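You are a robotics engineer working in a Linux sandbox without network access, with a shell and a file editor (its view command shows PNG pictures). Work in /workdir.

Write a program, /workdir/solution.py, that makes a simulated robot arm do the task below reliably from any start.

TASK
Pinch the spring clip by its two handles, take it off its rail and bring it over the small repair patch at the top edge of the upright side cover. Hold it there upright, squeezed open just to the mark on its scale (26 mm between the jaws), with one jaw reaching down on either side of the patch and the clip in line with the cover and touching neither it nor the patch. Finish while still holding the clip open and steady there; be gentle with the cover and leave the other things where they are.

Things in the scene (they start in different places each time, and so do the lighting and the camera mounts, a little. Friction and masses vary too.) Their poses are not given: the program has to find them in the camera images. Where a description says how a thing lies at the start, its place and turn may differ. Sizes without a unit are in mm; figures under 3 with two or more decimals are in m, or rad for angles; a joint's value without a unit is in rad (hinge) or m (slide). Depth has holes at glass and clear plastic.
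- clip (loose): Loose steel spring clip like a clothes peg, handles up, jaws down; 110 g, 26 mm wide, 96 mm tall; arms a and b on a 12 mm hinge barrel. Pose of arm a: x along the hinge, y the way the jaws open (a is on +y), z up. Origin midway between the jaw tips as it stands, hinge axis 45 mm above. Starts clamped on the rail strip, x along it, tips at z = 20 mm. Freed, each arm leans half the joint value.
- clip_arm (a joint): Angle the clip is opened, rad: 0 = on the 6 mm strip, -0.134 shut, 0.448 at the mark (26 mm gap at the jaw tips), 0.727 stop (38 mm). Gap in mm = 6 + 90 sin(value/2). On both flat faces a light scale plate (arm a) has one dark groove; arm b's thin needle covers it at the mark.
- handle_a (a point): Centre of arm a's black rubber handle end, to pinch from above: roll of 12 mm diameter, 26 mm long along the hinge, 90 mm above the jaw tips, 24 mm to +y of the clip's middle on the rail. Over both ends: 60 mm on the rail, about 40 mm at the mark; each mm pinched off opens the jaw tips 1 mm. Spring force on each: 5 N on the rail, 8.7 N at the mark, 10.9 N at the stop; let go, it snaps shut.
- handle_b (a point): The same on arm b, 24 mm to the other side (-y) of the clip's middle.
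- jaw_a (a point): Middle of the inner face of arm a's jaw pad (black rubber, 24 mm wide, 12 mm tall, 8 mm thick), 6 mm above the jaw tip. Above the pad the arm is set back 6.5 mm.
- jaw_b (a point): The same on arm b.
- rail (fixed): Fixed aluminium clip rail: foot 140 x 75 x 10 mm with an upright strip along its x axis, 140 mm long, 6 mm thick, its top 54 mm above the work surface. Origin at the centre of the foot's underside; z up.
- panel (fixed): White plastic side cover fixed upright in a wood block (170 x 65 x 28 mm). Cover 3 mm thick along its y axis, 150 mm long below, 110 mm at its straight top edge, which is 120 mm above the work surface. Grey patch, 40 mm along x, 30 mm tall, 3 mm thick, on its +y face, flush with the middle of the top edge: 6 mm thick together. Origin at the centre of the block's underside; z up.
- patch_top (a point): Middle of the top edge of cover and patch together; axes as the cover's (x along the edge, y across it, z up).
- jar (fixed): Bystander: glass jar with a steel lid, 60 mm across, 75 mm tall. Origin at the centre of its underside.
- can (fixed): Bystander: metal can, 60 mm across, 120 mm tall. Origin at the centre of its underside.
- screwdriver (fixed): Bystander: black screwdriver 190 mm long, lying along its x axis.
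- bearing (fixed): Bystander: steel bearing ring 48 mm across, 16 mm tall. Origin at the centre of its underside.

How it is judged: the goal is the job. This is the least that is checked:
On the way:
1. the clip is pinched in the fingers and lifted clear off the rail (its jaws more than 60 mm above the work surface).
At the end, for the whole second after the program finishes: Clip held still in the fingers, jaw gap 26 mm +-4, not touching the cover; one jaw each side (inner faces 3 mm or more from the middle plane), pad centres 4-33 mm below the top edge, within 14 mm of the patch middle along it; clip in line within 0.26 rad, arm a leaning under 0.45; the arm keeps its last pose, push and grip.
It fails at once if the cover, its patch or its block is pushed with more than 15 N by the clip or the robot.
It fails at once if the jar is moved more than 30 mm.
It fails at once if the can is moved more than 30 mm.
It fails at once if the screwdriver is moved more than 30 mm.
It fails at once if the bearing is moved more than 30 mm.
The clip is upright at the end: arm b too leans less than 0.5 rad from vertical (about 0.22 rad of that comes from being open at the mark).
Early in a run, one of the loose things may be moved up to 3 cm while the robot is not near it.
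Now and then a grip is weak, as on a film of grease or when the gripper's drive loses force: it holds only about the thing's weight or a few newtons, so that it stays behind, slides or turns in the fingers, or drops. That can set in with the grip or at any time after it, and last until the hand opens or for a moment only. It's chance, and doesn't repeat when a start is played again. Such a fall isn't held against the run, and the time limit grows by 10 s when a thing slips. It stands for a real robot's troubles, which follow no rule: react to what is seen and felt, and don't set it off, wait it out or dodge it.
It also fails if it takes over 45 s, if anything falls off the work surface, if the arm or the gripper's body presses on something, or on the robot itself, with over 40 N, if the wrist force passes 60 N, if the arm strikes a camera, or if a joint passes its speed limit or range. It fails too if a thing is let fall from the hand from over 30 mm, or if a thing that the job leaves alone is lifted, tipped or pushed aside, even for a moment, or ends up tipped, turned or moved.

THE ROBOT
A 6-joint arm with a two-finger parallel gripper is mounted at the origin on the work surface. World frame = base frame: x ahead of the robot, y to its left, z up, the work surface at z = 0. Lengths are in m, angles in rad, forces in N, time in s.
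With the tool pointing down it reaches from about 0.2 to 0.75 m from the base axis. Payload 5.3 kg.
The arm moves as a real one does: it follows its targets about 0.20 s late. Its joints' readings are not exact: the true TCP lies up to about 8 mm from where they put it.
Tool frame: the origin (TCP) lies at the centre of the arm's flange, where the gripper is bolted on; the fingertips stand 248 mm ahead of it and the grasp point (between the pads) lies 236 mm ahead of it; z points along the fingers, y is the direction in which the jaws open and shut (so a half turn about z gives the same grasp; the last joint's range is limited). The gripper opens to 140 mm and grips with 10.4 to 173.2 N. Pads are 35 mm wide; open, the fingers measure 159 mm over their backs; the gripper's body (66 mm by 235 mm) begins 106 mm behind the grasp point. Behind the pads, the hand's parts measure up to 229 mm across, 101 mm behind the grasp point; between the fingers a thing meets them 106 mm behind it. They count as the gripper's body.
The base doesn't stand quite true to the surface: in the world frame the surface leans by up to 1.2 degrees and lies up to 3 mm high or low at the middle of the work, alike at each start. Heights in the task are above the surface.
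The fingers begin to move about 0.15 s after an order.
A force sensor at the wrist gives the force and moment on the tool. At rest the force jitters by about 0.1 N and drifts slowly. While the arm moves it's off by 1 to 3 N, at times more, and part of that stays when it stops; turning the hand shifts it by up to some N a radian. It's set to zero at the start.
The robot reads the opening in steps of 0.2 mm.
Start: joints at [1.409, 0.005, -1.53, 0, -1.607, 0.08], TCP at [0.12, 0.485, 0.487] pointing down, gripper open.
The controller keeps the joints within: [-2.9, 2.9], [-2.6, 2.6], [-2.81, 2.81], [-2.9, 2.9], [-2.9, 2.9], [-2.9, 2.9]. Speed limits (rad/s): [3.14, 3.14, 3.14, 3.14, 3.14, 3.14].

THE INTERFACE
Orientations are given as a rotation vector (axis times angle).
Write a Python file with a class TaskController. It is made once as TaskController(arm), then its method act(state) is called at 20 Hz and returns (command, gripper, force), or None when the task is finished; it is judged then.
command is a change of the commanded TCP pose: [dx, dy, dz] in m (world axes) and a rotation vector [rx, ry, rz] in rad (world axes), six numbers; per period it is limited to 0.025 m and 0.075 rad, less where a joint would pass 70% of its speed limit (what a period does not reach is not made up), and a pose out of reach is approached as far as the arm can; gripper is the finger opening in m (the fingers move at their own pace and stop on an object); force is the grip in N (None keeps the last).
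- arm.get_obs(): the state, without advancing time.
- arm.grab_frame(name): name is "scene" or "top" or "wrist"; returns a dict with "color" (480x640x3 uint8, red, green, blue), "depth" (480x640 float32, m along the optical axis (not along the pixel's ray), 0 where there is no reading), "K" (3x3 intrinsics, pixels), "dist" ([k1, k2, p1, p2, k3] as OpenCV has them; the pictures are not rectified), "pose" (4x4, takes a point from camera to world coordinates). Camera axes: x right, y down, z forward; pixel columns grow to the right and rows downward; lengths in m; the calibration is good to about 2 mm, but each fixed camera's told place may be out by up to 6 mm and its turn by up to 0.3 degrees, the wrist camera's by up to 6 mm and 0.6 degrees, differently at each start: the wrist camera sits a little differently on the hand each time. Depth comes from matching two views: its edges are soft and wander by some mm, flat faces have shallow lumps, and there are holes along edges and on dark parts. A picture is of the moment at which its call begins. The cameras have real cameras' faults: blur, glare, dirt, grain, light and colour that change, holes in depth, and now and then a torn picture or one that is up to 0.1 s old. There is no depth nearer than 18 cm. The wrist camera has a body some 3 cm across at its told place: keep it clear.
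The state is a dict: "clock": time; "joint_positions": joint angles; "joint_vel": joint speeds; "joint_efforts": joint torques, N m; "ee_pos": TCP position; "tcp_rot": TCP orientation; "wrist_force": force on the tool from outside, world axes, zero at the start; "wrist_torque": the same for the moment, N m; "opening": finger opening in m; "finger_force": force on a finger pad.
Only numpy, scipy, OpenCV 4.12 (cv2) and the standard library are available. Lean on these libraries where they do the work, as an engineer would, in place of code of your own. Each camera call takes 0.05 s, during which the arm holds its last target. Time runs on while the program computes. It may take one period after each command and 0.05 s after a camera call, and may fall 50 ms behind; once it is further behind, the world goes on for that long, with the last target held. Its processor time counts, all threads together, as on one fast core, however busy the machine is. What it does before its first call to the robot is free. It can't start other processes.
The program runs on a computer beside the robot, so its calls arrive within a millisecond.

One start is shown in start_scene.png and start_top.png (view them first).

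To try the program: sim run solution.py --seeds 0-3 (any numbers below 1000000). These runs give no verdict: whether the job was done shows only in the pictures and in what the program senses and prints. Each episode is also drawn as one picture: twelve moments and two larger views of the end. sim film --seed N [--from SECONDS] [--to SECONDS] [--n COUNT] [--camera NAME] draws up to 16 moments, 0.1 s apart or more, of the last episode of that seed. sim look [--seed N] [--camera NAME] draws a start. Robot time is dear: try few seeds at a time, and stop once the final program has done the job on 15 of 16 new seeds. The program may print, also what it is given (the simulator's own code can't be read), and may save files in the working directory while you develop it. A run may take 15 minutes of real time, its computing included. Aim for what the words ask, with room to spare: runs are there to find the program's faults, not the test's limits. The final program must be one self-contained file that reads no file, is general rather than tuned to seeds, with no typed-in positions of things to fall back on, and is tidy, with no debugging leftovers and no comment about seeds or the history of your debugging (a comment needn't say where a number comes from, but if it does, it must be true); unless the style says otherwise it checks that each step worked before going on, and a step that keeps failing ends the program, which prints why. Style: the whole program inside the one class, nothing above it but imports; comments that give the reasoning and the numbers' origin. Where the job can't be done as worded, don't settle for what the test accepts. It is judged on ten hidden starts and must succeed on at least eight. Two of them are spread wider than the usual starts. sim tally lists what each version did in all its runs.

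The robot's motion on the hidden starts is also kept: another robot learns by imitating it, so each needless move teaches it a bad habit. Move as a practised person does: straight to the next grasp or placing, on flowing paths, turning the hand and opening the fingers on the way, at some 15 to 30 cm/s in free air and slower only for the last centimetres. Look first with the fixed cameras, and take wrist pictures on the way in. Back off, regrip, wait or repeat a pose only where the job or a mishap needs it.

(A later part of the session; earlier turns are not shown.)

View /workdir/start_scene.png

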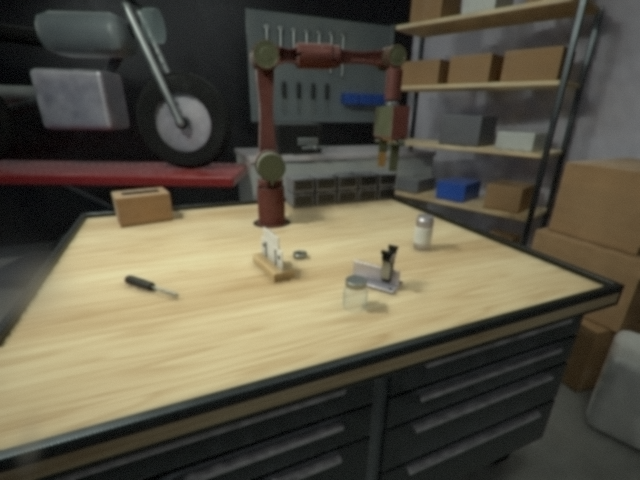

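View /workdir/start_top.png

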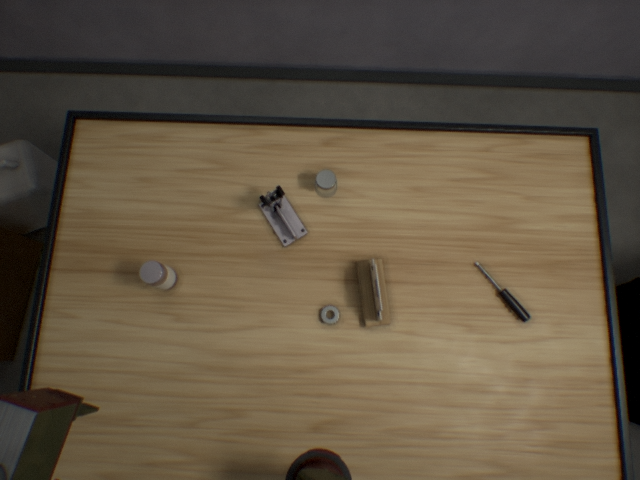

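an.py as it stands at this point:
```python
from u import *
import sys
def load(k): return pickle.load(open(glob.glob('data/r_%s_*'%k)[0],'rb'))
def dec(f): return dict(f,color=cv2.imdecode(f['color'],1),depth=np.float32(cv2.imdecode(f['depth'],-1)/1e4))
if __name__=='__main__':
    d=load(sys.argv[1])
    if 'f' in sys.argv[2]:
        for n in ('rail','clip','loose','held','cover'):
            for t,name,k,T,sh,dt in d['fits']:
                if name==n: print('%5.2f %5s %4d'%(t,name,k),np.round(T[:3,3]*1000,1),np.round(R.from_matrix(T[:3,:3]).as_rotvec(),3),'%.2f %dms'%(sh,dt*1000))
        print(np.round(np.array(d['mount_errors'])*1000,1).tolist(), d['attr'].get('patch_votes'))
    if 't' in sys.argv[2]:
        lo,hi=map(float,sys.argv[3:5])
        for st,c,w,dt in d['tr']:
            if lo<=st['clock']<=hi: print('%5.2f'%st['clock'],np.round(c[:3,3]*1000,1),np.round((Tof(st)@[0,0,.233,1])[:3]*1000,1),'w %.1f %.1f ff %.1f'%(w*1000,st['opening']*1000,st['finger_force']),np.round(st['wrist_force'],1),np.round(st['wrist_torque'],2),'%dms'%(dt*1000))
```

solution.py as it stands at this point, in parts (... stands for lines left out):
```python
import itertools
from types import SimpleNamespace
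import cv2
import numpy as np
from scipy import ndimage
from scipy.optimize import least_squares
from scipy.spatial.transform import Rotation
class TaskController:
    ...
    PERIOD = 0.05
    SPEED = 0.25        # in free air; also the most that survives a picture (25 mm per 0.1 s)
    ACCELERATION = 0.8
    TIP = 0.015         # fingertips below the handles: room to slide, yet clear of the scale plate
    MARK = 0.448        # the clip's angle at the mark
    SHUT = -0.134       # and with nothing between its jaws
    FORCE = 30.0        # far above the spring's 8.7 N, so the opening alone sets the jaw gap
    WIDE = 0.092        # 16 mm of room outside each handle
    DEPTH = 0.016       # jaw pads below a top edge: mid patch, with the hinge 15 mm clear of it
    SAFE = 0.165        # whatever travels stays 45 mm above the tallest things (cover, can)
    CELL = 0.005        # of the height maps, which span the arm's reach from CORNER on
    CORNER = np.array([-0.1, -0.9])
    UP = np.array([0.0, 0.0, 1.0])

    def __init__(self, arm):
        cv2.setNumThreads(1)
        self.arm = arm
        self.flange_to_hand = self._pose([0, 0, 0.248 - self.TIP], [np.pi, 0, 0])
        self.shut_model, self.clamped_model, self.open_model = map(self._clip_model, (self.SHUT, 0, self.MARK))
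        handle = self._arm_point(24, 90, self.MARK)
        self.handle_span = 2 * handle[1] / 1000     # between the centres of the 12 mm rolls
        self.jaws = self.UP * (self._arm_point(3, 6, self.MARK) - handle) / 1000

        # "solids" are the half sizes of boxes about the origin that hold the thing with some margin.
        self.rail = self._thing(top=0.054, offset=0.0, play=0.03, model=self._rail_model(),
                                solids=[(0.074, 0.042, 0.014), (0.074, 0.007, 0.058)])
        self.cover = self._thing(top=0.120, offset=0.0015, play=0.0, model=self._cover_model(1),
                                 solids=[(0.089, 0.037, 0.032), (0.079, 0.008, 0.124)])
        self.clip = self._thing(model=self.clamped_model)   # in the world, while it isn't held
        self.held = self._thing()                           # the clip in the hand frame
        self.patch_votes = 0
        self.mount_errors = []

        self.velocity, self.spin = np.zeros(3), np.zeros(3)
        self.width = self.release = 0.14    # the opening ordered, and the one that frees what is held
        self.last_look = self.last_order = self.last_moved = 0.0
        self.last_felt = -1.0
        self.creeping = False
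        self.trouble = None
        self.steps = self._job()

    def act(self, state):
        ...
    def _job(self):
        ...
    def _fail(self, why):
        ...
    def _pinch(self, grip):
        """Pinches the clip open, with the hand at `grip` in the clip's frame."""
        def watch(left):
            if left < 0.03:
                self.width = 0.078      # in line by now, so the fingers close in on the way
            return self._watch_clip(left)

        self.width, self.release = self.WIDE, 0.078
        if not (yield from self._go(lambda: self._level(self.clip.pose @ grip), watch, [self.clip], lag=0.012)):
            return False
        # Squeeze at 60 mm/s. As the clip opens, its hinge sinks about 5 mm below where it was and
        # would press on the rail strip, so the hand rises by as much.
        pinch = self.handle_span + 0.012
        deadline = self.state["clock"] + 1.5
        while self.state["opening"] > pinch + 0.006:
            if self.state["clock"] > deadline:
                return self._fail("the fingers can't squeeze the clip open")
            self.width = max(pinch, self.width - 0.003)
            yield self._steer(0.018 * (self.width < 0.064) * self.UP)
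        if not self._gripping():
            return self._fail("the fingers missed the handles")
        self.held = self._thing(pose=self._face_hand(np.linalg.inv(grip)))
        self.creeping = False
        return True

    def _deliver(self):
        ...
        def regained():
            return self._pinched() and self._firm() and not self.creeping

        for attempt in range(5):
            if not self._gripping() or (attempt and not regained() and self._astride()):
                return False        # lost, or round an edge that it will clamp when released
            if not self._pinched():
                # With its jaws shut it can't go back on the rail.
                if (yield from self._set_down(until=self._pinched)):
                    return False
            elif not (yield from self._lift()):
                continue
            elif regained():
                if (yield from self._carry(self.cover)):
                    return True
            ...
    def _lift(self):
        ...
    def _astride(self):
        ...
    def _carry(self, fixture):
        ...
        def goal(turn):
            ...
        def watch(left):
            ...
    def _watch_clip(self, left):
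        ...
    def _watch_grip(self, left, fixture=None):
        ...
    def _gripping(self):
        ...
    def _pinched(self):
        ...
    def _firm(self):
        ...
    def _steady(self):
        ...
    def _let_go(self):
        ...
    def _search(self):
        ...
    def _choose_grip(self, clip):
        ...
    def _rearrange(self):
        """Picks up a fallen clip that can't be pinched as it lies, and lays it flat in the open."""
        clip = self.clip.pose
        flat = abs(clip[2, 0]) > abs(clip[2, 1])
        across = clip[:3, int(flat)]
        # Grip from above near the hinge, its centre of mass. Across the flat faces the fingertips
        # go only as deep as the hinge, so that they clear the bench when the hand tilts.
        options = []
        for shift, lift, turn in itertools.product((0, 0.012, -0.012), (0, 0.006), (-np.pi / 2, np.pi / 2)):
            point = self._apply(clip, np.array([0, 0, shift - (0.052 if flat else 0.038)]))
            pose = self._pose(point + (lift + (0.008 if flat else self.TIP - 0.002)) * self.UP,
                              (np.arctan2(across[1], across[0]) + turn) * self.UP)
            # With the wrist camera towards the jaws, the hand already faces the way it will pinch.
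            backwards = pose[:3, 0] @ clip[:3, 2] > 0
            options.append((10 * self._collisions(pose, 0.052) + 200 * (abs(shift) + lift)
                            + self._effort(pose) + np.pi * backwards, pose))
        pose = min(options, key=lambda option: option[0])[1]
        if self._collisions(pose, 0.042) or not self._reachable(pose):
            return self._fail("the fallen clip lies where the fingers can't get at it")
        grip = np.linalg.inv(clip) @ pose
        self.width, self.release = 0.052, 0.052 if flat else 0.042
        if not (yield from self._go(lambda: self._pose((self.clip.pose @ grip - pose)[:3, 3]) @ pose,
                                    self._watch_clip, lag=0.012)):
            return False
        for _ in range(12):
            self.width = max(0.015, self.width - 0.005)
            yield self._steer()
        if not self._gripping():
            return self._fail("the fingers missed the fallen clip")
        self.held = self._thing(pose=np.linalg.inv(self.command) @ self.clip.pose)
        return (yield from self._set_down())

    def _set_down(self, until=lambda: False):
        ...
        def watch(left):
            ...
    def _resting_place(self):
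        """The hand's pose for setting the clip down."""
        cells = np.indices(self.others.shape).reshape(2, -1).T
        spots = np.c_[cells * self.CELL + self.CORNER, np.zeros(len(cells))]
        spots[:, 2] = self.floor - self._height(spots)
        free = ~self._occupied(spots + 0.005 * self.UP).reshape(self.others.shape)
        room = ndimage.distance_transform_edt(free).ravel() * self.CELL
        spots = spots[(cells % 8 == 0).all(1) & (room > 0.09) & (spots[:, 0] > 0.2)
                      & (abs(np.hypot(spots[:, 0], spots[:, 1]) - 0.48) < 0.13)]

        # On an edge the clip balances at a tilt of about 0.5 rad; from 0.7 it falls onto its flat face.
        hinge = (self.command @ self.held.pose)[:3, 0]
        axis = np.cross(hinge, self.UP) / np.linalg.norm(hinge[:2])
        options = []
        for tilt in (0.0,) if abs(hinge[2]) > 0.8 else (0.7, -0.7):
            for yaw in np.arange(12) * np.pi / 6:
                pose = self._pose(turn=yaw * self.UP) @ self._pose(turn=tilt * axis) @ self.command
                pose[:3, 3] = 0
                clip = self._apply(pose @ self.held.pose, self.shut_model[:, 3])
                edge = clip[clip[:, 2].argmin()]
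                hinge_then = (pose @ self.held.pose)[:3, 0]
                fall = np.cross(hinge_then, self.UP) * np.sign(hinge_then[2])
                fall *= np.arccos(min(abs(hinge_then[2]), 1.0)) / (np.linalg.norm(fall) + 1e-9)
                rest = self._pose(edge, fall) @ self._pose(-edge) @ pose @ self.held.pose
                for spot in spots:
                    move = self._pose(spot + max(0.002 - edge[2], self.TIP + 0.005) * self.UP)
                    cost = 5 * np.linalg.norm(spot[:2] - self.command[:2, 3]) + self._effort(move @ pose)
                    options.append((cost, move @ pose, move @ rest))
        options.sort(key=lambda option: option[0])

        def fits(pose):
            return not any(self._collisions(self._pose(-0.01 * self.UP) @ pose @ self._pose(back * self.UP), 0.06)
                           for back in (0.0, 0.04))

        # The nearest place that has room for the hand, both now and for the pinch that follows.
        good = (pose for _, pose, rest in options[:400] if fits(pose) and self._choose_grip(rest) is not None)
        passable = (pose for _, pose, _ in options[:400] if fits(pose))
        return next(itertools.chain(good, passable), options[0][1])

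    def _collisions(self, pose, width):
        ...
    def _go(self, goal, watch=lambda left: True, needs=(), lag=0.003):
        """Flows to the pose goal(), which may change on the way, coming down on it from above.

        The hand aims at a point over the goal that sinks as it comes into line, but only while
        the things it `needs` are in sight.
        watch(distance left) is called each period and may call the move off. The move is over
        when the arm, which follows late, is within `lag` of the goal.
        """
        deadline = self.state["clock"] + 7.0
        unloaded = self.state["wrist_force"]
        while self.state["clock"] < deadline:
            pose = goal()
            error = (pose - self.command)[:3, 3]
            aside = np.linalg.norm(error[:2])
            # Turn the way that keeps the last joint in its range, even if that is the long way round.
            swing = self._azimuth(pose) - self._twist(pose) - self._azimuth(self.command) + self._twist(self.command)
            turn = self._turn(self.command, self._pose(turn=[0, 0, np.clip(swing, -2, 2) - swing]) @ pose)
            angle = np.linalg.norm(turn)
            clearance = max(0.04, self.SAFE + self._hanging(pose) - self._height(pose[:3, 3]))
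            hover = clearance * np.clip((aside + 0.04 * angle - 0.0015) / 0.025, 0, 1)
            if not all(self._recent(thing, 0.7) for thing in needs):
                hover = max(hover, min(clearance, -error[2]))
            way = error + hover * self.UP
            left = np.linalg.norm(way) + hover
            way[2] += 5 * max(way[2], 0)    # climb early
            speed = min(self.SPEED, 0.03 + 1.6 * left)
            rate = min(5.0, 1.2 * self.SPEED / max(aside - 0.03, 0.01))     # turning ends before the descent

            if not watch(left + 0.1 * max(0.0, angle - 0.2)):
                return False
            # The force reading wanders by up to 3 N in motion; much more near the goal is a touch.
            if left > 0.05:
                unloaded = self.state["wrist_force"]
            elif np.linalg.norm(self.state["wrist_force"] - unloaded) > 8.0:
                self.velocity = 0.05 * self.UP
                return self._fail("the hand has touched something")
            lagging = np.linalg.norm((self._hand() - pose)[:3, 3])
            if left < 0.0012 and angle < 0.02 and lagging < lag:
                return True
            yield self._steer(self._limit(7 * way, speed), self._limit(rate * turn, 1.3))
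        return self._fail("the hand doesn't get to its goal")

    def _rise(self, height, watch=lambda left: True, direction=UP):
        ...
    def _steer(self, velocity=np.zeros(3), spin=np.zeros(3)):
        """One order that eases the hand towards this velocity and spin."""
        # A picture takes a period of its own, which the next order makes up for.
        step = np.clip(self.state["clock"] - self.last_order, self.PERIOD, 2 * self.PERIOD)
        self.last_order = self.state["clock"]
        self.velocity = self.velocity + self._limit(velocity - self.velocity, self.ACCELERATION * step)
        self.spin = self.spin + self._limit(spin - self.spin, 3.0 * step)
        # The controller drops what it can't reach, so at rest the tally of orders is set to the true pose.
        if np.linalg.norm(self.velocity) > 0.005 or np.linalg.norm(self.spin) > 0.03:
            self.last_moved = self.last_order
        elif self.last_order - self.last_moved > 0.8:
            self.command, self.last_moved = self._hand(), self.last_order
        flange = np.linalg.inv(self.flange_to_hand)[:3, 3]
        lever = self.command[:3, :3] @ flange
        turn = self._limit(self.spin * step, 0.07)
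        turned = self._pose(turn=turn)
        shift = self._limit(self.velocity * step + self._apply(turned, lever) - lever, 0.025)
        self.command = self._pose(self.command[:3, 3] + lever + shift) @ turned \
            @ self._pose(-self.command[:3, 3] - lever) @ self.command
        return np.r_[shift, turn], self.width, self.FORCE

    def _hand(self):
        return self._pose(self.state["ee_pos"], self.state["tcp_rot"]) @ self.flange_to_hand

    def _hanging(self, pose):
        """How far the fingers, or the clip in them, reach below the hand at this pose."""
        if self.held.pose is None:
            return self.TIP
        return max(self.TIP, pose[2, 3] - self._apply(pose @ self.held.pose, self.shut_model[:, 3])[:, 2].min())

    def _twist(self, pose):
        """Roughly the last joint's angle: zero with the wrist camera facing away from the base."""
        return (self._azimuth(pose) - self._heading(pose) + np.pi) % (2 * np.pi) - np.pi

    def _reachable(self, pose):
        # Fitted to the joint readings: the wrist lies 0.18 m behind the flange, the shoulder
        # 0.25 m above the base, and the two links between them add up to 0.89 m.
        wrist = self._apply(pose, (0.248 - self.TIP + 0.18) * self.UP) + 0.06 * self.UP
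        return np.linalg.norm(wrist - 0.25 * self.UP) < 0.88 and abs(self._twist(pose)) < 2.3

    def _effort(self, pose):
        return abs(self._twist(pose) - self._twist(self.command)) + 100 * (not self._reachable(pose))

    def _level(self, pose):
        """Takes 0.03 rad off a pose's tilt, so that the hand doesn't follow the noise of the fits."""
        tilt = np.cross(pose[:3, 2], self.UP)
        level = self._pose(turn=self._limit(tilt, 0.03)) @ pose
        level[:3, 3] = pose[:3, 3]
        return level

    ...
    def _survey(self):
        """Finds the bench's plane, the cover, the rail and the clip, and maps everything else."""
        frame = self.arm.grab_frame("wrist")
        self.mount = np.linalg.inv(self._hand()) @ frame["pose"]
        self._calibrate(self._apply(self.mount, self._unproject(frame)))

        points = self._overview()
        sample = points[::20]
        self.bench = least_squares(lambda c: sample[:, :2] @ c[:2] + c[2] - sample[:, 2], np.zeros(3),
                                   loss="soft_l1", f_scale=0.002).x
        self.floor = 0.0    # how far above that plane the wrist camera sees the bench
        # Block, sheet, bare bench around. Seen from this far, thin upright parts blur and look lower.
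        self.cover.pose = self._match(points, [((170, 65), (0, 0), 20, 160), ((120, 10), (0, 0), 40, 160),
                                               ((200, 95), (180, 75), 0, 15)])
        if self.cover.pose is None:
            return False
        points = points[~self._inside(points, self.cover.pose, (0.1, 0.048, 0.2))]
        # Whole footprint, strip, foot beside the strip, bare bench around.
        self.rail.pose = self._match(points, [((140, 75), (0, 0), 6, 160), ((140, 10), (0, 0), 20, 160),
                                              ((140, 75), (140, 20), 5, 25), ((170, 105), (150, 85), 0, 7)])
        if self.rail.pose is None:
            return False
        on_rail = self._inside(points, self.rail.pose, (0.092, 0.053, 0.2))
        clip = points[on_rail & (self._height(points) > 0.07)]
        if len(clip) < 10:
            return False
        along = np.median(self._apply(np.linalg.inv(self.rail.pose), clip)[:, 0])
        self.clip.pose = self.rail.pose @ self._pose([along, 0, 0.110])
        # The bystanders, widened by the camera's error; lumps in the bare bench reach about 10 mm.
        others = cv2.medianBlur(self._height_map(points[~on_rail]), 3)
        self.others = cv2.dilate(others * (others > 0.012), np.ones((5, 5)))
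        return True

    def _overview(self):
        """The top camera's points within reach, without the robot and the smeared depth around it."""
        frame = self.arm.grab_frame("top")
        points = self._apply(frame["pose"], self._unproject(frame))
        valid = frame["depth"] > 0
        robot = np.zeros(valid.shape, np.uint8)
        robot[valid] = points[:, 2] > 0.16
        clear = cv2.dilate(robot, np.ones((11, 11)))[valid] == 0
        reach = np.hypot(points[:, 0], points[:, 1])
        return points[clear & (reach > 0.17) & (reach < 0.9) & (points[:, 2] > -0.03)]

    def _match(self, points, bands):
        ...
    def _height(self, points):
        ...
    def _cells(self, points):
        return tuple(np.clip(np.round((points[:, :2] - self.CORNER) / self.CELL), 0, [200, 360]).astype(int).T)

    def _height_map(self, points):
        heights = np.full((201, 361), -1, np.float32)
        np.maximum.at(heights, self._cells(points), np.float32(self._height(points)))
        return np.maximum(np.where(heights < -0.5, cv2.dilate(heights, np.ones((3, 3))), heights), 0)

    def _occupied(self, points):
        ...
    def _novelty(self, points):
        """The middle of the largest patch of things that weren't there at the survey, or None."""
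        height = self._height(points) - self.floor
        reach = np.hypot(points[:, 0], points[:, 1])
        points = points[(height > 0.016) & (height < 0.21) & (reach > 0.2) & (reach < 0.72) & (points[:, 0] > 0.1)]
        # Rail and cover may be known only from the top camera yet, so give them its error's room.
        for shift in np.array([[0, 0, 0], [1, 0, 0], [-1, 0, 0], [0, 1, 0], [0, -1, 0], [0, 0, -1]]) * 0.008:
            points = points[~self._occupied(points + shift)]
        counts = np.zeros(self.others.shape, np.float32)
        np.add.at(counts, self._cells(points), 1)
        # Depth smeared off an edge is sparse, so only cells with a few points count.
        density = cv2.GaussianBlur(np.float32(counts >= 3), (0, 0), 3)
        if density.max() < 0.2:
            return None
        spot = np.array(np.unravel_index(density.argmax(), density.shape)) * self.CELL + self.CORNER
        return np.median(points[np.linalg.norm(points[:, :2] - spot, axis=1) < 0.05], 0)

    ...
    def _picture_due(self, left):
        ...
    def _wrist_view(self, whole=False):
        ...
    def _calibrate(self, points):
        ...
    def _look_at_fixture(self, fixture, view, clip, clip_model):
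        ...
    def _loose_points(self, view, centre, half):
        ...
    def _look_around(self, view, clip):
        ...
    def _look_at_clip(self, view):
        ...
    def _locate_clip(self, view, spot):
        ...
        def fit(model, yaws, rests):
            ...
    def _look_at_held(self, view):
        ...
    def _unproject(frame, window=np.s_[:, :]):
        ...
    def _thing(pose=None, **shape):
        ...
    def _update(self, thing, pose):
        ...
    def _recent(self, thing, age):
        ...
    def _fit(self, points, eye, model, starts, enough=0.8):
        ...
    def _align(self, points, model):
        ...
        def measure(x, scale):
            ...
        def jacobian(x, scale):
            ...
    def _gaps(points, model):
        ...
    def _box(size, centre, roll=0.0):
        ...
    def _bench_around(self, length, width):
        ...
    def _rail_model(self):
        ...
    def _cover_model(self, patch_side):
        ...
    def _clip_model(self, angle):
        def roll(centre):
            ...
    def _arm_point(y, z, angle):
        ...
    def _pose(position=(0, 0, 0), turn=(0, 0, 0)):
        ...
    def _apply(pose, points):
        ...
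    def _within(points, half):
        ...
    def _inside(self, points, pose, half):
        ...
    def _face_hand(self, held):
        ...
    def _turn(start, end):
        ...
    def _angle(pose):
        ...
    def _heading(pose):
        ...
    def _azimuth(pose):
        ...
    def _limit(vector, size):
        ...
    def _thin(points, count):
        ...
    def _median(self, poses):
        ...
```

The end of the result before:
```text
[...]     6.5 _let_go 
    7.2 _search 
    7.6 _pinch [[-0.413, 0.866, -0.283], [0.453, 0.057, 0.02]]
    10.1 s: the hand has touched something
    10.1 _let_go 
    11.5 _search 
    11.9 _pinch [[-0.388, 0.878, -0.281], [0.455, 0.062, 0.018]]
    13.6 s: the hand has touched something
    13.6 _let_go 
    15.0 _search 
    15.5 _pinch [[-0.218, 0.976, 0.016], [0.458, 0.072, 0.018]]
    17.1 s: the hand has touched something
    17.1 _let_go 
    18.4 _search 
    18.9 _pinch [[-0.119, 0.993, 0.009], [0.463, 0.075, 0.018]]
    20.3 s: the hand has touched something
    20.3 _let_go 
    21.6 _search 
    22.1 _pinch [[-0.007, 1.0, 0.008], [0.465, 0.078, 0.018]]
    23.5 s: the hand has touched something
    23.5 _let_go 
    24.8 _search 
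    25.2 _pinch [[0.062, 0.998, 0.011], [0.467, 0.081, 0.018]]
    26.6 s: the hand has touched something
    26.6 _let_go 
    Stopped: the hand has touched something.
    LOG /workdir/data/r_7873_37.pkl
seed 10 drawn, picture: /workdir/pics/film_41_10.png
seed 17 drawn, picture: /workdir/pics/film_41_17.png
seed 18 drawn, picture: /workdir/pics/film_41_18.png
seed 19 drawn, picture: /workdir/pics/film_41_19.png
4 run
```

```bash
cd /workdir; cat > fr.py <<'E'
from an import *
d=load(sys.argv[1]); ts=list(map(float,sys.argv[2:]))
W=[(t['clock'],f) for n,t,f in d['frames'] if n=='wrist']
ims=[]
for t in ts:
    c,f=min(W,key=lambda w:abs(w[0]-t)); f=dec(f)
    cr=lambda a:cv2.resize(a[160:320,220:380],None,fx=2.5,fy=2.5)
    a=np.vstack([cr(bgr(f)),cr(hm(f))]); cv2.putText(a,'%.2f'%c,(5,20),0,.6,(255,255,255),2); ims.append(a)
cv2.imwrite('a.png',np.hstack(ims))
E
python3 fr.py 7876 21.8 23.2 26 30; cp a.png b.png; python3 fr.py 7873 7.3 9.8 16.9 20.2; python3 an.py 7876 f | awk '$1>21.5'; python3 an.py 7873 t 19.8 20.9;  python3 an.py 7873 f | awk '$1>19.5 && $1<21'
```

View /workdir/b.png

View /workdir/a.png

```text
21.52  rail  591 [696.3 147.    7.6] [ 0.002 -0.007 -0.493] 0.97 15ms
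21.67  rail  540 [698.6 145.7   7.6] [ 0.001 -0.005 -0.495] 0.97 23ms
21.82  rail  520 [693.8 148.6   7.6] [ 0.005 -0.005 -0.493] 0.96 27ms
21.52  held 2081 [ -3.7   0.5 -13.6] [ 0.003 -1.057 -0.   ] 0.94 41ms
21.67  held 2093 [ -3.7   0.4 -13.5] [ 0.002 -1.058  0.007] 0.93 39ms
21.82  held 2097 [ -3.6   0.4 -13.6] [-0.001 -1.056  0.011] 0.92 41ms
[[-2.1, -1.3, 4.2], [-2.3, -1.7, 4.8], [-2.4, -2.0, 5.0], [-2.4, -1.8, 5.0], [-2.5, -1.8, 4.6], [-2.4, -1.7, 5.8], [-2.5, -1.5, 5.1], [-2.5, -1.6, 5.0], [-2.3, -1.8, 5.9], [-2.5, -1.8, 5.3], [-2.5, -1.6, 4.9], [-2.5, -1.7, 4.2], [-2.4, -1.7, 4.6], [-2.3, -1.8, 4.6], [-2.3, -1.7, 5.3], [-2.4, -1.8, 5.9], [-2.2, -1.7, 5.0], [-2.4, -1.6, 5.4], [-2.4, -1.7, 5.0], [-2.4, -1.8, 4.9]] 85.0
19.83 [463.   76.9  52.7] [479.3  69.7  87.1] w 78.0 92.0 ff 0.0 [ 0.2 -1.3 -0.7] [ 1.29  0.18 -0.01] 2ms
19.88 [463.   76.9  49.4] [478.9  69.7  81.6] w 78.0 92.0 ff 0.0 [ 0.1 -1.2  0.6] [1.23 0.16 0.  ] 91ms
19.98 [462.9  76.9  43.4] [478.3  69.7  71.2] w 78.0 92.0 ff 0.0 [-0.4 -0.6 -1. ] [ 1.32  0.21 -0.03] 0ms
20.03 [462.9  76.9  40.9] [478.6  69.1  67.4] w 78.0 85.7 ff 0.0 [-0.5 -0.9  0. ] [ 1.26  0.18 -0.02] 103ms
20.13 [462.7  77.   36.3] [479.7  67.6  60.5] w 78.0 78.8 ff 0.0 [ 0.3 -0.8 -0.4] [ 1.26  0.17 -0.01] 2ms
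20.18 [462.6  77.   34.3] [479.9  67.   57.5] w 78.0 78.4 ff 0.0 [ 0.4 -1.1 -0. ] [ 1.22  0.19 -0.01] 0ms
20.23 [462.5  77.1  33. ] [480.   66.9  54.6] w 78.0 78.1 ff 0.0 [ 0.3 -0.7  0.5] [1.22 0.17 0.  ] 2ms
20.28 [462.4  77.1  32.2] [480.1  67.   51.7] w 78.0 78.1 ff 1.7 [-0.1 -0.9  3.7] [0.51 0.32 0.03] 1ms
20.33 [462.3  78.7  35.9] [480.   66.6  49.9] w 78.1 78.1 ff 9.0 [-3.9  2.  20. ] [-1.01  1.58 -0.59] 0ms
20.38 [461.9  81.8  40.9] [480.1  66.3  49.3] w 78.1 78.1 ff 14.9 [-6.9  5.5 33.4] [-2.06  2.53 -1.09] 0ms
20.43 [461.4  86.2  47. ] [480.3  66.5  49.3] w 78.1 78.1 ff 15.3 [-7.1  4.3 34.4] [-2.43  2.58 -1.1 ] 0ms
20.48 [460.8  90.6  53. ] [480.5  67.2  49.5] w 78.1 78.1 ff 14.2 [-3.3 -2.5 29.6] [-3.43  1.77 -0.49] 0ms
20.53 [460.3  95.   59. ] [480.7  68.1  49.7] w 78.1 78.1 ff 12.9 [ 2.6 -7.5 24.6] [-3.81  0.31  0.41] 2ms
20.58 [459.8  99.4  65.1] [480.7  70.1  50.1] w 78.1 78.1 ff 5.6 [-0.3 -3.9  7.5] [-0.6   0.29  0.13] 2ms
20.63 [459.5 101.9  71.7] [480.7  73.3  51.9] w 92.0 78.1 ff 0.0 [-0.2 -0.9 -1.2] [1.31 0.16 0.05] 0ms
20.68 [459.4 102.6  79. ] [479.6  76.7  55.3] w 92.0 78.1 ff 0.0 [-0.8 -0.8 -1.1] [ 1.29  0.21 -0.01] 0ms
20.73 [459.4 102.6  86.5] [478.1  80.4  59.7] w 92.0 78.1 ff 0.0 [-1.1 -1.4 -1.4] [ 1.35  0.27 -0.04] 0ms
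20.78 [459.4 102.6  94. ] [477.2  84.   65.5] w 92.0 78.1 ff 0.0 [-0.7 -0.1 -0.8] [ 1.38  0.26 -0.03] 2ms
20.83 [459.4 102.6 101.5] [476.8  87.1  72.3] w 92.0 84.5 ff 0.0 [-0.5  0.3 -0.3] [ 1.36  0.25 -0.01] 0ms
20.88 [459.4 102.6 109. ] [476.9  89.5  79.9] w 92.0 89.4 ff 0.0 [-0.4 -0.2  0.2] [ 1.34  0.22 -0.01] 0ms
19.58 loose  890 [463.3  74.9  18.1] [-1.278  1.15   1.285] 0.89 25ms
19.73 loose 1185 [463.   74.9  18. ] [-1.286  1.152  1.287] 0.90 31ms
19.88 loose 1352 [462.5  75.2  18. ] [-1.292  1.144  1.296] 0.92 32ms
20.03 loose 1501 [462.6  75.4  17.9] [-1.294  1.137  1.29 ] 0.92 37ms
```

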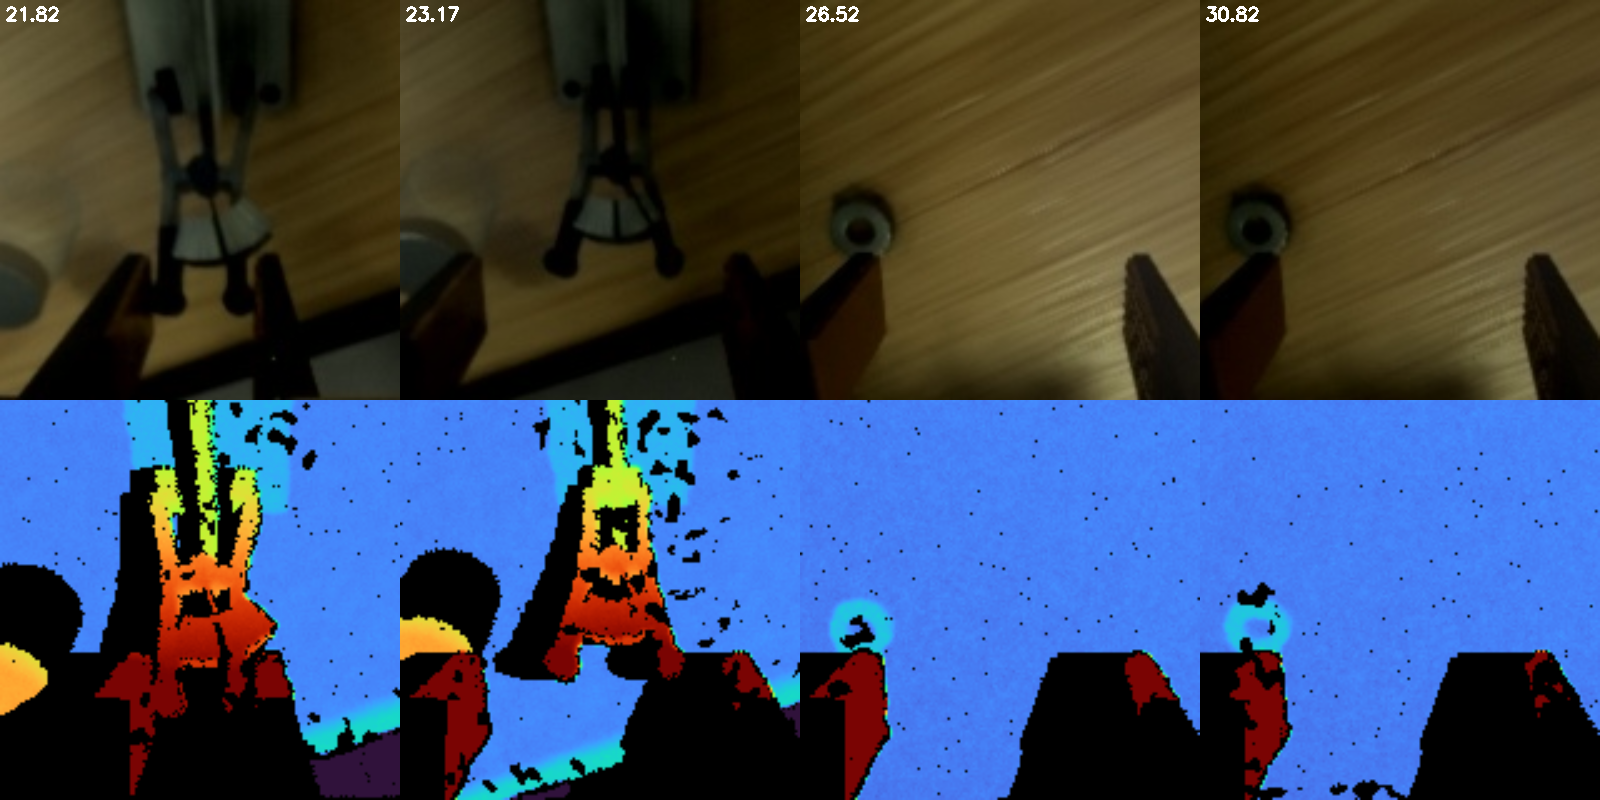

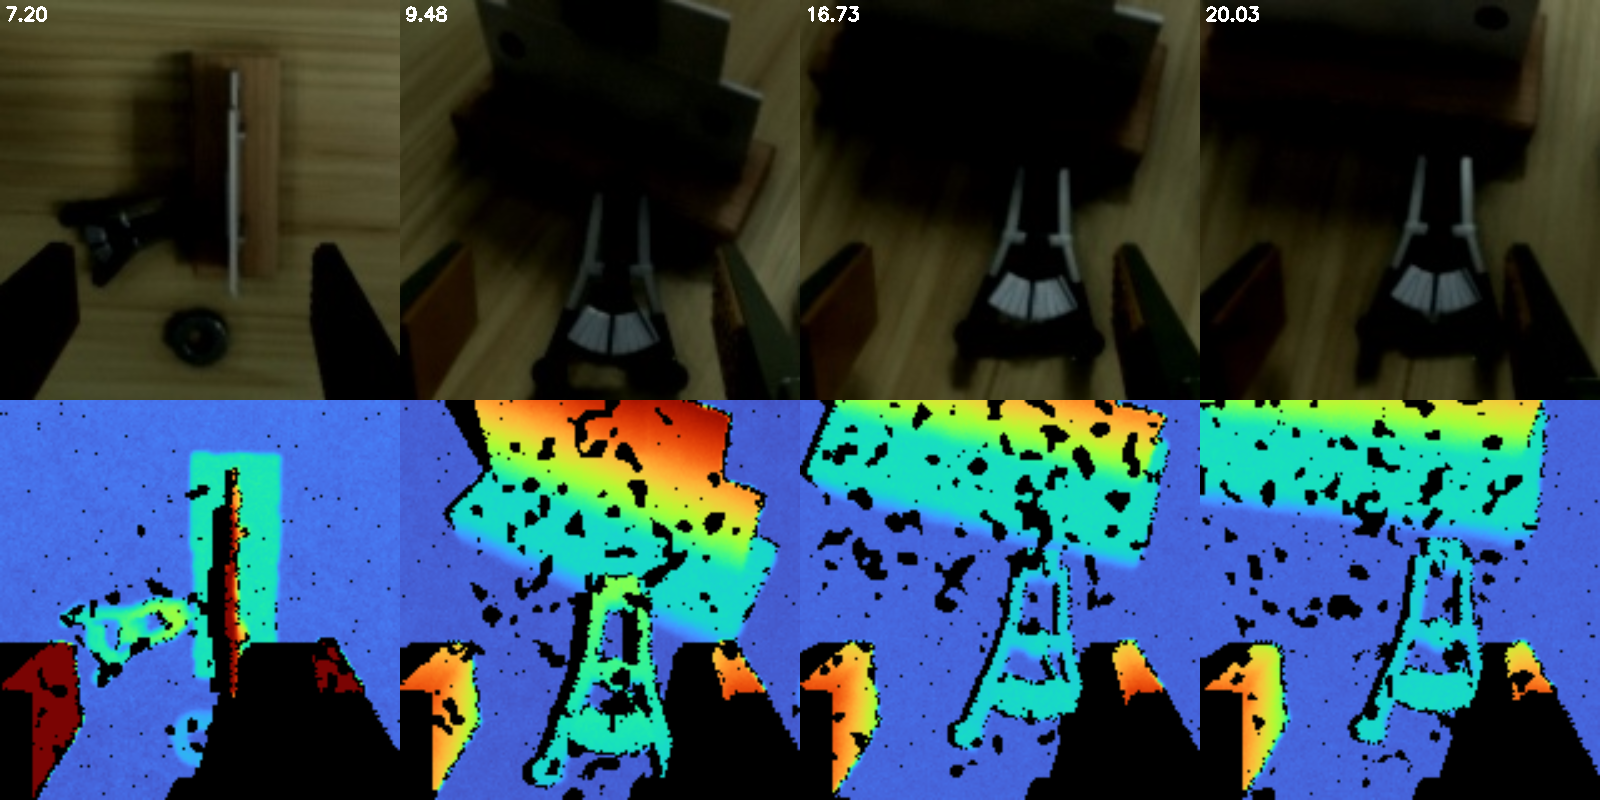

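```bash
cd /workdir; python3 - <<'E'
s=open('solution.py').read()
def rep(a,b,n=1):
    global s
    assert s.count(a)>=1,a
    s=s.replace(a,b)
def between(a,b,new):
    global s
    i=s.index(a);j=s.index(b,i); s=s[:i]+new+s[j:]
between("        flange = np.linalg.inv(self.flange_to_hand)","    def _hand(self)",'''        flange = self.command @ np.linalg.inv(self.flange_to_hand)
        lever = (flange - self.command)[:3, 3]
        turn = self.spin * step
        order = np.r_[self.velocity * step + self._apply(self._pose(turn=turn), lever) - lever, turn]
        # Scaled to what one period allows: 25 mm, 0.075 rad, and 0.11 rad a joint less a margin.
        joints = np.linalg.lstsq(self._jacobian(), order, rcond=1e-3)[0]
        order /= max(1.0, np.linalg.norm(order[:3]) / 0.025, np.linalg.norm(turn) / 0.074, abs(joints).max() / 0.08)
        moved = self._pose(turn=order[3:]) @ flange
        moved[:3, 3] = flange[:3, 3] + order[:3]
        self.command = moved @ self.flange_to_hand
        return order, self.width, self.FORCE

    def _jacobian(self):
        frame, joints = np.eye(4), []
        for angle, (link, axis) in zip(self.state["joint_positions"], self.CHAIN):
            frame = frame @ self._pose(link, np.multiply(axis, angle))
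            joints.append((frame[:3, 3], frame[:3, :3] @ axis))
        return np.array([np.r_[np.cross(axis, frame[:3, 3] - place), axis] for place, axis in joints]).T

''')
rep('''    UP = np.array([0.0, 0.0, 1.0])
''','''    UP = np.array([0.0, 0.0, 1.0])
    # Each joint's place after the one before, and its axis; fitted to the joint and TCP readings.
    CHAIN = [((0, 0, 0), (0, 0, 1)), ((0, 0, 0.253), (0, 1, 0)), ((0, 0, 0.398), (0, -1, 0)),
             ((0, 0, 0.497), (0, 0, 1)), ((0, -0.04, 0), (0, -1, 0)), ((0, 0, 0.182), (0, 0, 1))]
''')
between("    def _reachable","    def _level",'''    def _stretch(self, pose):
        """How far out the elbow is, with the hand 60 mm above this pose: 1 is straight."""
        shoulder, upper_arm, forearm, _, flange = (link[2] for link, _ in self.CHAIN[1:])
        wrist = self._apply(pose, (0.248 - self.TIP + flange) * self.UP) + (0.06 - shoulder) * self.UP
        return np.linalg.norm(wrist) / (upper_arm + forearm)

    def _reachable(self, pose):
        return self._stretch(pose) < 0.985 and abs(self._twist(pose)) < 2.3

    def _effort(self, pose):
        """How far the last joint has to turn, and much more if the pose is out of reach."""
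        twist = self._twist(pose)
        return abs(twist - self._twist(self.command)) + 100 * (self._stretch(pose) > 0.985) + 100 * (abs(twist) > 2.3)

''')
rep('''            way = error + hover''','''            lagging = (self._hand() - pose)[:3, 3]
            if np.linalg.norm(lagging[:2]) > 0.006:
                hover = max(hover, 0.035)       # no lower until the arm itself is in line
            way = error + hover''')
between("            lagging = np.linalg.norm((self._hand()","                return True\n            yield self._steer(self._limit(7",'''            if left < 0.0012 and angle < 0.02 and np.linalg.norm(lagging[:2]) < 0.003 and abs(lagging[2]) < lag:
''')
rep("is within `lag` of the goal.","is within `lag` of the goal's height.")
rep("(reach > 0.2) & (reach < 0.72) & (points[:, 0] > 0.1)]","(reach > 0.2) & (reach < 0.85) & surveyed]")
rep("        reach = np.hypot(points[:, 0], points[:, 1])\n        points = points[(height > 0.016)","        reach = np.hypot(points[:, 0], points[:, 1])\n        surveyed = self.surveyed[self._cells(points)] > 0\n        points = points[(height > 0.016)")
rep('''        self.floor = 0.0 ''','''        seen = np.zeros(self.MAP, np.uint8)
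        seen[self._cells(points)] = 1
        # Small holes closed, and then 60 mm taken off all round, so that the bench's rim is left out.
        self.surveyed = cv2.erode(cv2.dilate(seen, np.ones((25, 25))), np.ones((49, 49)), borderValue=0)
        self.floor = 0.0 ''')
rep("    CORNER = np.array([-0.1, -0.9])\n","    CORNER = np.array([-0.1, -0.9])\n    MAP = (201, 361)\n")
rep("np.full((201, 361), -1","np.full(self.MAP, -1");rep("0, [200, 360])","0, np.subtract(self.MAP, 1))");rep("self.others.shape","self.MAP")
open('solution.py','w').write(s)
E
python3 - <<'E'
import sys; sys.path.insert(0,'/workdir')
from an import *
from solution import TaskController as C
c=C(None); e=[]
for k in (7870,7873,7876):
  for st,*_ in load(k)['tr'][::10]:
    f=np.eye(4)
    for a,(l,ax) in zip(st['joint_positions'],c.CHAIN): f=f@c._pose(l,np.multiply(ax,a))
    e.append(np.r_[f[:3,3]-st['ee_pos'],(R.from_matrix(f[:3,:3]).inv()*R.from_rotvec(st['tcp_rot'])).magnitude()-np.pi,st['joint_positions'][3:]])
print(np.min(e,0),np.max(e,0))
E
cat solution.py devtail.py drop.py > dev.py; sim run dev.py --seeds 18-21 | tee out.txt
```

```text
[-0.0043 -0.0098 -0.0095 -0.     -0.8398 -2.3242 -2.6539] [ 0.0044  0.0004  0.0086  0.      0.6992 -0.5007  2.3738]
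seed 18: stopped at 15.75 s: the arm or the gripper's body pressed on something with over 40 N (15.75 s, 0.62 s of it while the program computed)
  peaks (forces smoothed over 0.04 s; joint_speed as a share of its limit): {'wrist_N': 44.04, 'joint_speed': 0.51}
  printed:
    drop at 5.42273688322389
    5.7 s: the spring has pushed the fingers apart
    5.7 _set_down 
    6.2 s: the clip has left the fingers
    6.2 _let_go 
    6.8 _search 
    7.3 _rearrange [[-0.06, -0.965, 0.255], [0.626, -0.164, 0.04]]
    10.6 _set_down 
    13.5 _let_go 
    15.3 _search 
    15.6 _pinch [[0.15, -0.989, 0.003], [0.6, -0.141, 0.018]]
seed 19: ran (30.85 s, 0.85 s of it while the program computed)
  peaks (forces smoothed over 0.04 s; joint_speed as a share of its limit): {'wrist_N': 3.7, 'joint_speed': 0.5}
  printed:
    drop at 4.9471368526285024
    5.2 s: the spring has pushed the fingers apart
    5.2 _set_down 
    5.6 s: the clip has left the fingers
    5.6 _let_go 
    6.3 _search 
    6.8 _rearrange [[-0.264, -0.933, 0.245], [0.579, 0.027, 0.04]]
    9.9 _set_down 
    13.0 _let_go 
    14.7 _search 
    15.0 _pinch [[-0.004, -1.0, 0.002], [0.513, 0.056, 0.018]]
    17.7 _lift 
    18.6 _carry 
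    21.8 _let_go 
    23.1 _search 
    23.3 _pinch [[-0.548, 0.24, 0.801], [0.541, 0.237, 0.12]]
    26.3 _lift 
    26.5 _carry 
    Done: the clip is held open at its mark, astride the patch.
    LOG /workdir/data/r_26999_41.pkl
seed 20: ran (24.46 s, 0.36 s of it while the program computed)
  peaks (forces smoothed over 0.04 s; joint_speed as a share of its limit): {'wrist_N': 3.61, 'joint_speed': 0.52}
  printed:
    drop at 6.173392837383215
    6.5 s: the spring has pushed the fingers apart
    6.5 _set_down 
    6.9 s: the clip has left the fingers
    6.9 _let_go 
    7.6 _search 
    7.8 _pinch [[0.319, 0.948, 0.006], [0.431, 0.004, 0.019]]
    12.0 _lift 
    12.9 _carry 
    16.1 _let_go 
    17.4 _search 
    17.6 _pinch [[-0.364, -0.124, 0.923], [0.512, 0.167, 0.127]]
    19.9 _lift 
    20.1 _carry 
    Done: the clip is held open at its mark, astride the patch.
    LOG /workdir/data/r_27001_40.pkl
seed 21: ran (24.78 s, 0.68 s of it while the program computed)
  peaks (forces smoothed over 0.04 s; joint_speed as a share of its limit): {'wrist_N': 3.18, 'joint_speed': 0.52}
  printed:
    drop at 6.297183708830898
    6.6 s: the spring has pushed the fingers apart
    6.6 _set_down 
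    7.0 s: the clip has left the fingers
    7.0 _let_go 
    7.6 _search 
    8.1 _pinch [[-0.041, 0.999, -0.003], [0.554, 0.137, 0.02]]
    11.2 _lift 
    12.1 _carry 
    15.2 _let_go 
    16.6 _search 
    16.8 _pinch [[-0.432, 0.407, 0.805], [0.526, -0.145, 0.122]]
    19.9 _lift 
    20.1 _carry 
    Done: the clip is held open at its mark, astride the patch.
    LOG /workdir/data/r_26998_39.pkl
seed 18 drawn, picture: /workdir/pics/film_45_18.png
seed 19 drawn, picture: /workdir/pics/film_45_19.png
seed 20 drawn, picture: /workdir/pics/film_45_20.png
seed 21 drawn, picture: /workdir/pics/film_45_21.png
4 run
```

```bash
cd /workdir; sim film --seed 18 --from 13.2 --to 15.75 --n 12 --camera scene;  sim film --seed 18 --from 13.2 --to 15.75 --n 12 --camera top; ls -t pics | head -2
```

View /workdir/pics/film_45_18.png

```text
picture: /workdir/pics/part_3_18.png
picture: /workdir/pics/part_4_18.png
part_4_18.png
part_3_18.png
```

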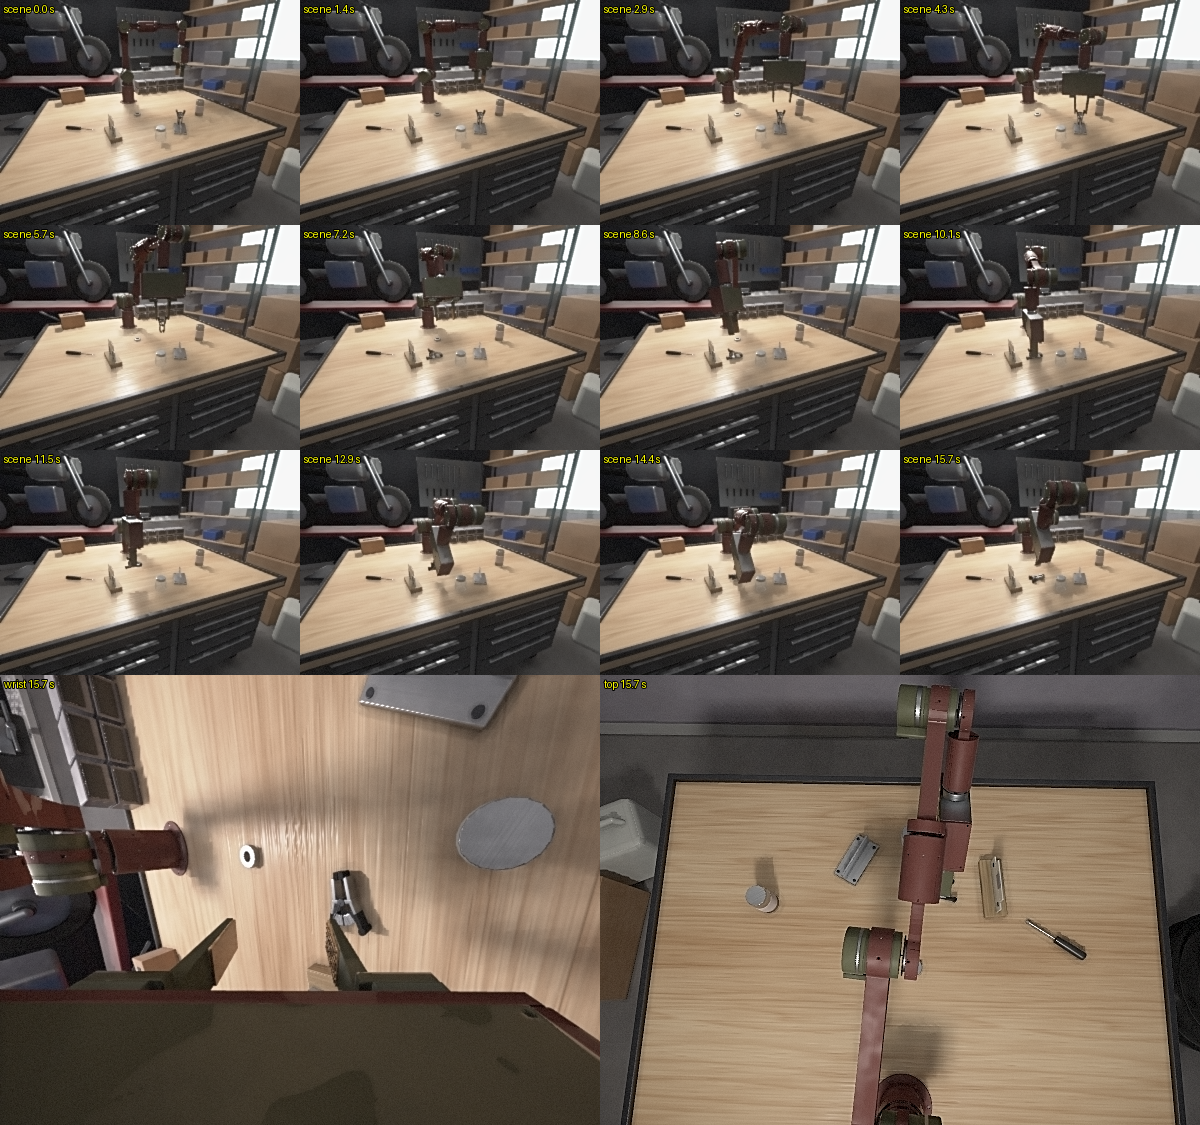

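```bash
cd /workdir; python3 - <<'E'
import sys; sys.path.insert(0,'/workdir')
from an import *
from scipy.optimize import least_squares
from solution import TaskController as C
c=C(None); S=[st for k in (7870,7873,7876,26999) for st,*_ in load(k)['tr'][::25]]
def res(x):
    e=[]
    for st in S:
        f=np.eye(4)
        for a,l,(_,ax) in zip(st['joint_positions'],[(0,0,0),(0,0,x[0]),(0,x[1],x[2]),(0,0,x[3]),(0,x[4],0),(0,x[6],x[5])],c.CHAIN): f=f@c._pose(l,np.multiply(ax,a))
        e.append(f[:3,3]-st['ee_pos'])
    return np.ravel(e)
r=least_squares(res,np.array([.25,0,.4,.5,0,.18,0]));print(r.x,abs(r.fun).max())
E
```

```text
[ 0.2521  0.0148  0.3975  0.4966 -0.0325  0.1809 -0.0223] 3.59758889345585e-11
```

```bash
cd /workdir; python3 - <<'E'
s=open('solution.py').read()
def rep(a,b,n=1):
    global s
    assert s.count(a)>=1,a
    s=s.replace(a,b)
def between(a,b,new):
    global s
    i=s.index(a);j=s.index(b,i); s=s[:i]+new+s[j:]
between("    CHAIN = [","\n    def __init__",'''    CHAIN = [((0, 0, 0), (0, 0, 1)), ((0, 0, 0.252), (0, 1, 0)), ((0, 0.015, 0.398), (0, -1, 0)),
             ((0, 0, 0.497), (0, 0, 1)), ((0, -0.033, 0), (0, -1, 0)), ((0, -0.022, 0.181), (0, 0, 1))]
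''')
between("    def _stretch","    def _level",'''    def _strained(self, pose):
        """Whether, on the way down to this pose, the elbow would be straight or the hand near the forearm."""
        shoulder, upper_arm, forearm, _, flange = (link[2] for link, _ in self.CHAIN[1:])
        axis = pose[:3, 2]
        wrist = pose[:3, 3] + (0.248 - self.TIP + flange) * axis + (max(0.07, 0.21 - pose[2, 3]) - shoulder) * self.UP
        span = np.linalg.norm(wrist)
        if span > 0.985 * (upper_arm + forearm):
            return True
        slope = np.arcsin(wrist[2] / span) - np.arccos((span ** 2 + forearm ** 2 - upper_arm ** 2) / (2 * span * forearm))
        to_elbow = -np.r_[np.cos(slope) * wrist[:2] / np.linalg.norm(wrist[:2]), np.sin(slope)]
        # The upper corners of the gripper's body and the camera, as seen from the wrist.
        corners = np.array([[0, 0.118, -flange], [0, -0.118, -flange], [0.11, 0, -flange - 0.03]]) @ pose[:3, :3].T
        return bool(np.any((corners @ to_elbow > 0) & (np.linalg.norm(np.cross(corners, to_elbow), axis=1) < 0.11)))

    def _reachable(self, pose):
        return not self._strained(pose) and abs(self._twist(pose)) < 2.3

    def _effort(self, pose):
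        """How far the last joint has to turn, and much more if the pose is out of reach."""
        twist = self._twist(pose)
        return abs(twist - self._twist(self.command)) + 100 * self._strained(pose) + 100 * (abs(twist) > 2.3)

''')
rep('''+ self._effort(move @ pose)
''','''+ abs(self._twist(move @ pose) - twist)
''')
rep('''        options = []
        for tilt in''','''        twist = self._twist(self.command)
        options = []
        for tilt in''')
rep("            return not any(self._collisions(self._pose(-0.01 * self.UP) @ pose @ self._pose(back * self.UP), 0.06)\n                           for back in (0.0, 0.04))","            path = [self._pose(-0.01 * self.UP) @ pose @ self._pose(back * self.UP) for back in (0.0, 0.04)]\n            return self._reachable(path[1]) and not any(self._collisions(place, 0.06) for place in path)")
rep("options[:400]","options[:600]")
open('solution.py','w').write(s)
E
cat solution.py devtail.py drop.py > dev.py; sim run dev.py --seeds 18,22,23,24 | tee out.txt
```

```text
seed 18: ran (32.06 s, 0.81 s of it while the program computed)
  peaks (forces smoothed over 0.04 s; joint_speed as a share of its limit): {'wrist_N': 10.56, 'joint_speed': 0.5}
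  printed:
    drop at 5.486229738202457
    5.8 s: the spring has pushed the fingers apart
    5.8 _set_down 
    6.2 s: the clip has left the fingers
    6.2 _let_go 
    6.8 _search 
    7.2 _rearrange [[-0.033, -0.966, 0.256], [0.628, -0.198, 0.041]]
    10.4 _set_down 
    13.6 _let_go 
    15.2 _search 
    15.7 _pinch [[-0.231, -0.973, 0.006], [0.563, -0.1, 0.021]]
    18.4 _lift 
    19.2 _carry 
    22.2 _let_go 
    23.5 _search 
    23.6 _pinch [[-0.53, 0.282, 0.8], [0.652, 0.171, 0.121]]
    27.1 _lift 
    27.3 _carry 
    Done: the clip is held open at its mark, astride the patch.
    LOG /workdir/data/r_12153_45.pkl
seed 22: ran (31.41 s, 0.91 s of it while the program computed)
  peaks (forces smoothed over 0.04 s; joint_speed as a share of its limit): {'wrist_N': 3.65, 'joint_speed': 0.55}
  printed:
    drop at 4.860636972442368
    5.1 s: the spring has pushed the fingers apart
    5.1 _set_down 
    5.5 s: the clip has left the fingers
    5.5 _let_go 
    6.2 _search 
    6.6 _rearrange [[-0.167, -0.949, 0.267], [0.578, 0.084, 0.042]]
    9.4 _set_down 
    12.5 _let_go 
    14.2 _search 
    14.6 _pinch [[-0.509, -0.861, 0.01], [0.545, 0.069, 0.021]]
    17.5 _lift 
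    18.4 _carry 
    21.4 _let_go 
    22.8 _search 
    23.0 _pinch [[-0.474, -0.079, 0.877], [0.549, 0.282, 0.126]]
    25.7 _lift 
    25.9 _carry 
    Done: the clip is held open at its mark, astride the patch.
    LOG /workdir/data/r_12154_43.pkl
seed 23: ran (31.03 s, 0.68 s of it while the program computed)
  peaks (forces smoothed over 0.04 s; joint_speed as a share of its limit): {'wrist_N': 3.7, 'joint_speed': 0.53}
  printed:
    drop at 5.891076939259088
    6.2 s: the spring has pushed the fingers apart
    6.2 _set_down 
    6.5 s: the clip has left the fingers
    6.5 _let_go 
    7.2 _search 
    7.6 _rearrange [[0.359, 0.902, 0.241], [0.574, -0.058, 0.041]]
    10.6 _set_down 
    13.7 _let_go 
    15.4 _search 
    15.7 _pinch [[0.032, 0.999, 0.003], [0.568, -0.055, 0.023]]
    18.4 _lift 
    19.3 _carry 
    22.1 _let_go 
    23.4 _search 
    23.5 _pinch [[-0.384, 0.277, 0.881], [0.44, -0.21, 0.127]]
    25.9 _lift 
    26.1 _carry 
    Done: the clip is held open at its mark, astride the patch.
    LOG /workdir/data/r_12152_42.pkl
seed 24: ran (34.35 s, 0.6 s of it while the program computed)
  peaks (forces smoothed over 0.04 s; joint_speed as a share of its limit): {'wrist_N': 6.76, 'joint_speed': 0.51}
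  printed:
    drop at 5.298897258186043
    5.5 s: the spring has pushed the fingers apart
    5.5 _set_down 
    6.0 s: the clip has left the fingers
    6.0 _let_go 
    6.6 _search 
    8.7 _rearrange [[-0.119, -0.961, 0.251], [0.451, -0.206, 0.04]]
    12.0 _set_down 
    15.0 _let_go 
    16.7 _search 
    17.1 _pinch [[-0.42, -0.907, 0.021], [0.471, -0.176, 0.022]]
    19.8 _lift 
    20.7 _carry 
    24.3 _let_go 
    25.7 _search 
    25.8 _pinch [[-0.597, 0.06, 0.8], [0.469, 0.252, 0.121]]
    28.9 _lift 
    29.1 _carry 
    Done: the clip is held open at its mark, astride the patch.
    LOG /workdir/data/r_12155_44.pkl
seed 18 drawn, picture: /workdir/pics/film_49_18.png
seed 22 drawn, picture: /workdir/pics/film_49_22.png
seed 23 drawn, picture: /workdir/pics/film_49_23.png
seed 24 drawn, picture: /workdir/pics/film_49_24.png
4 run
```

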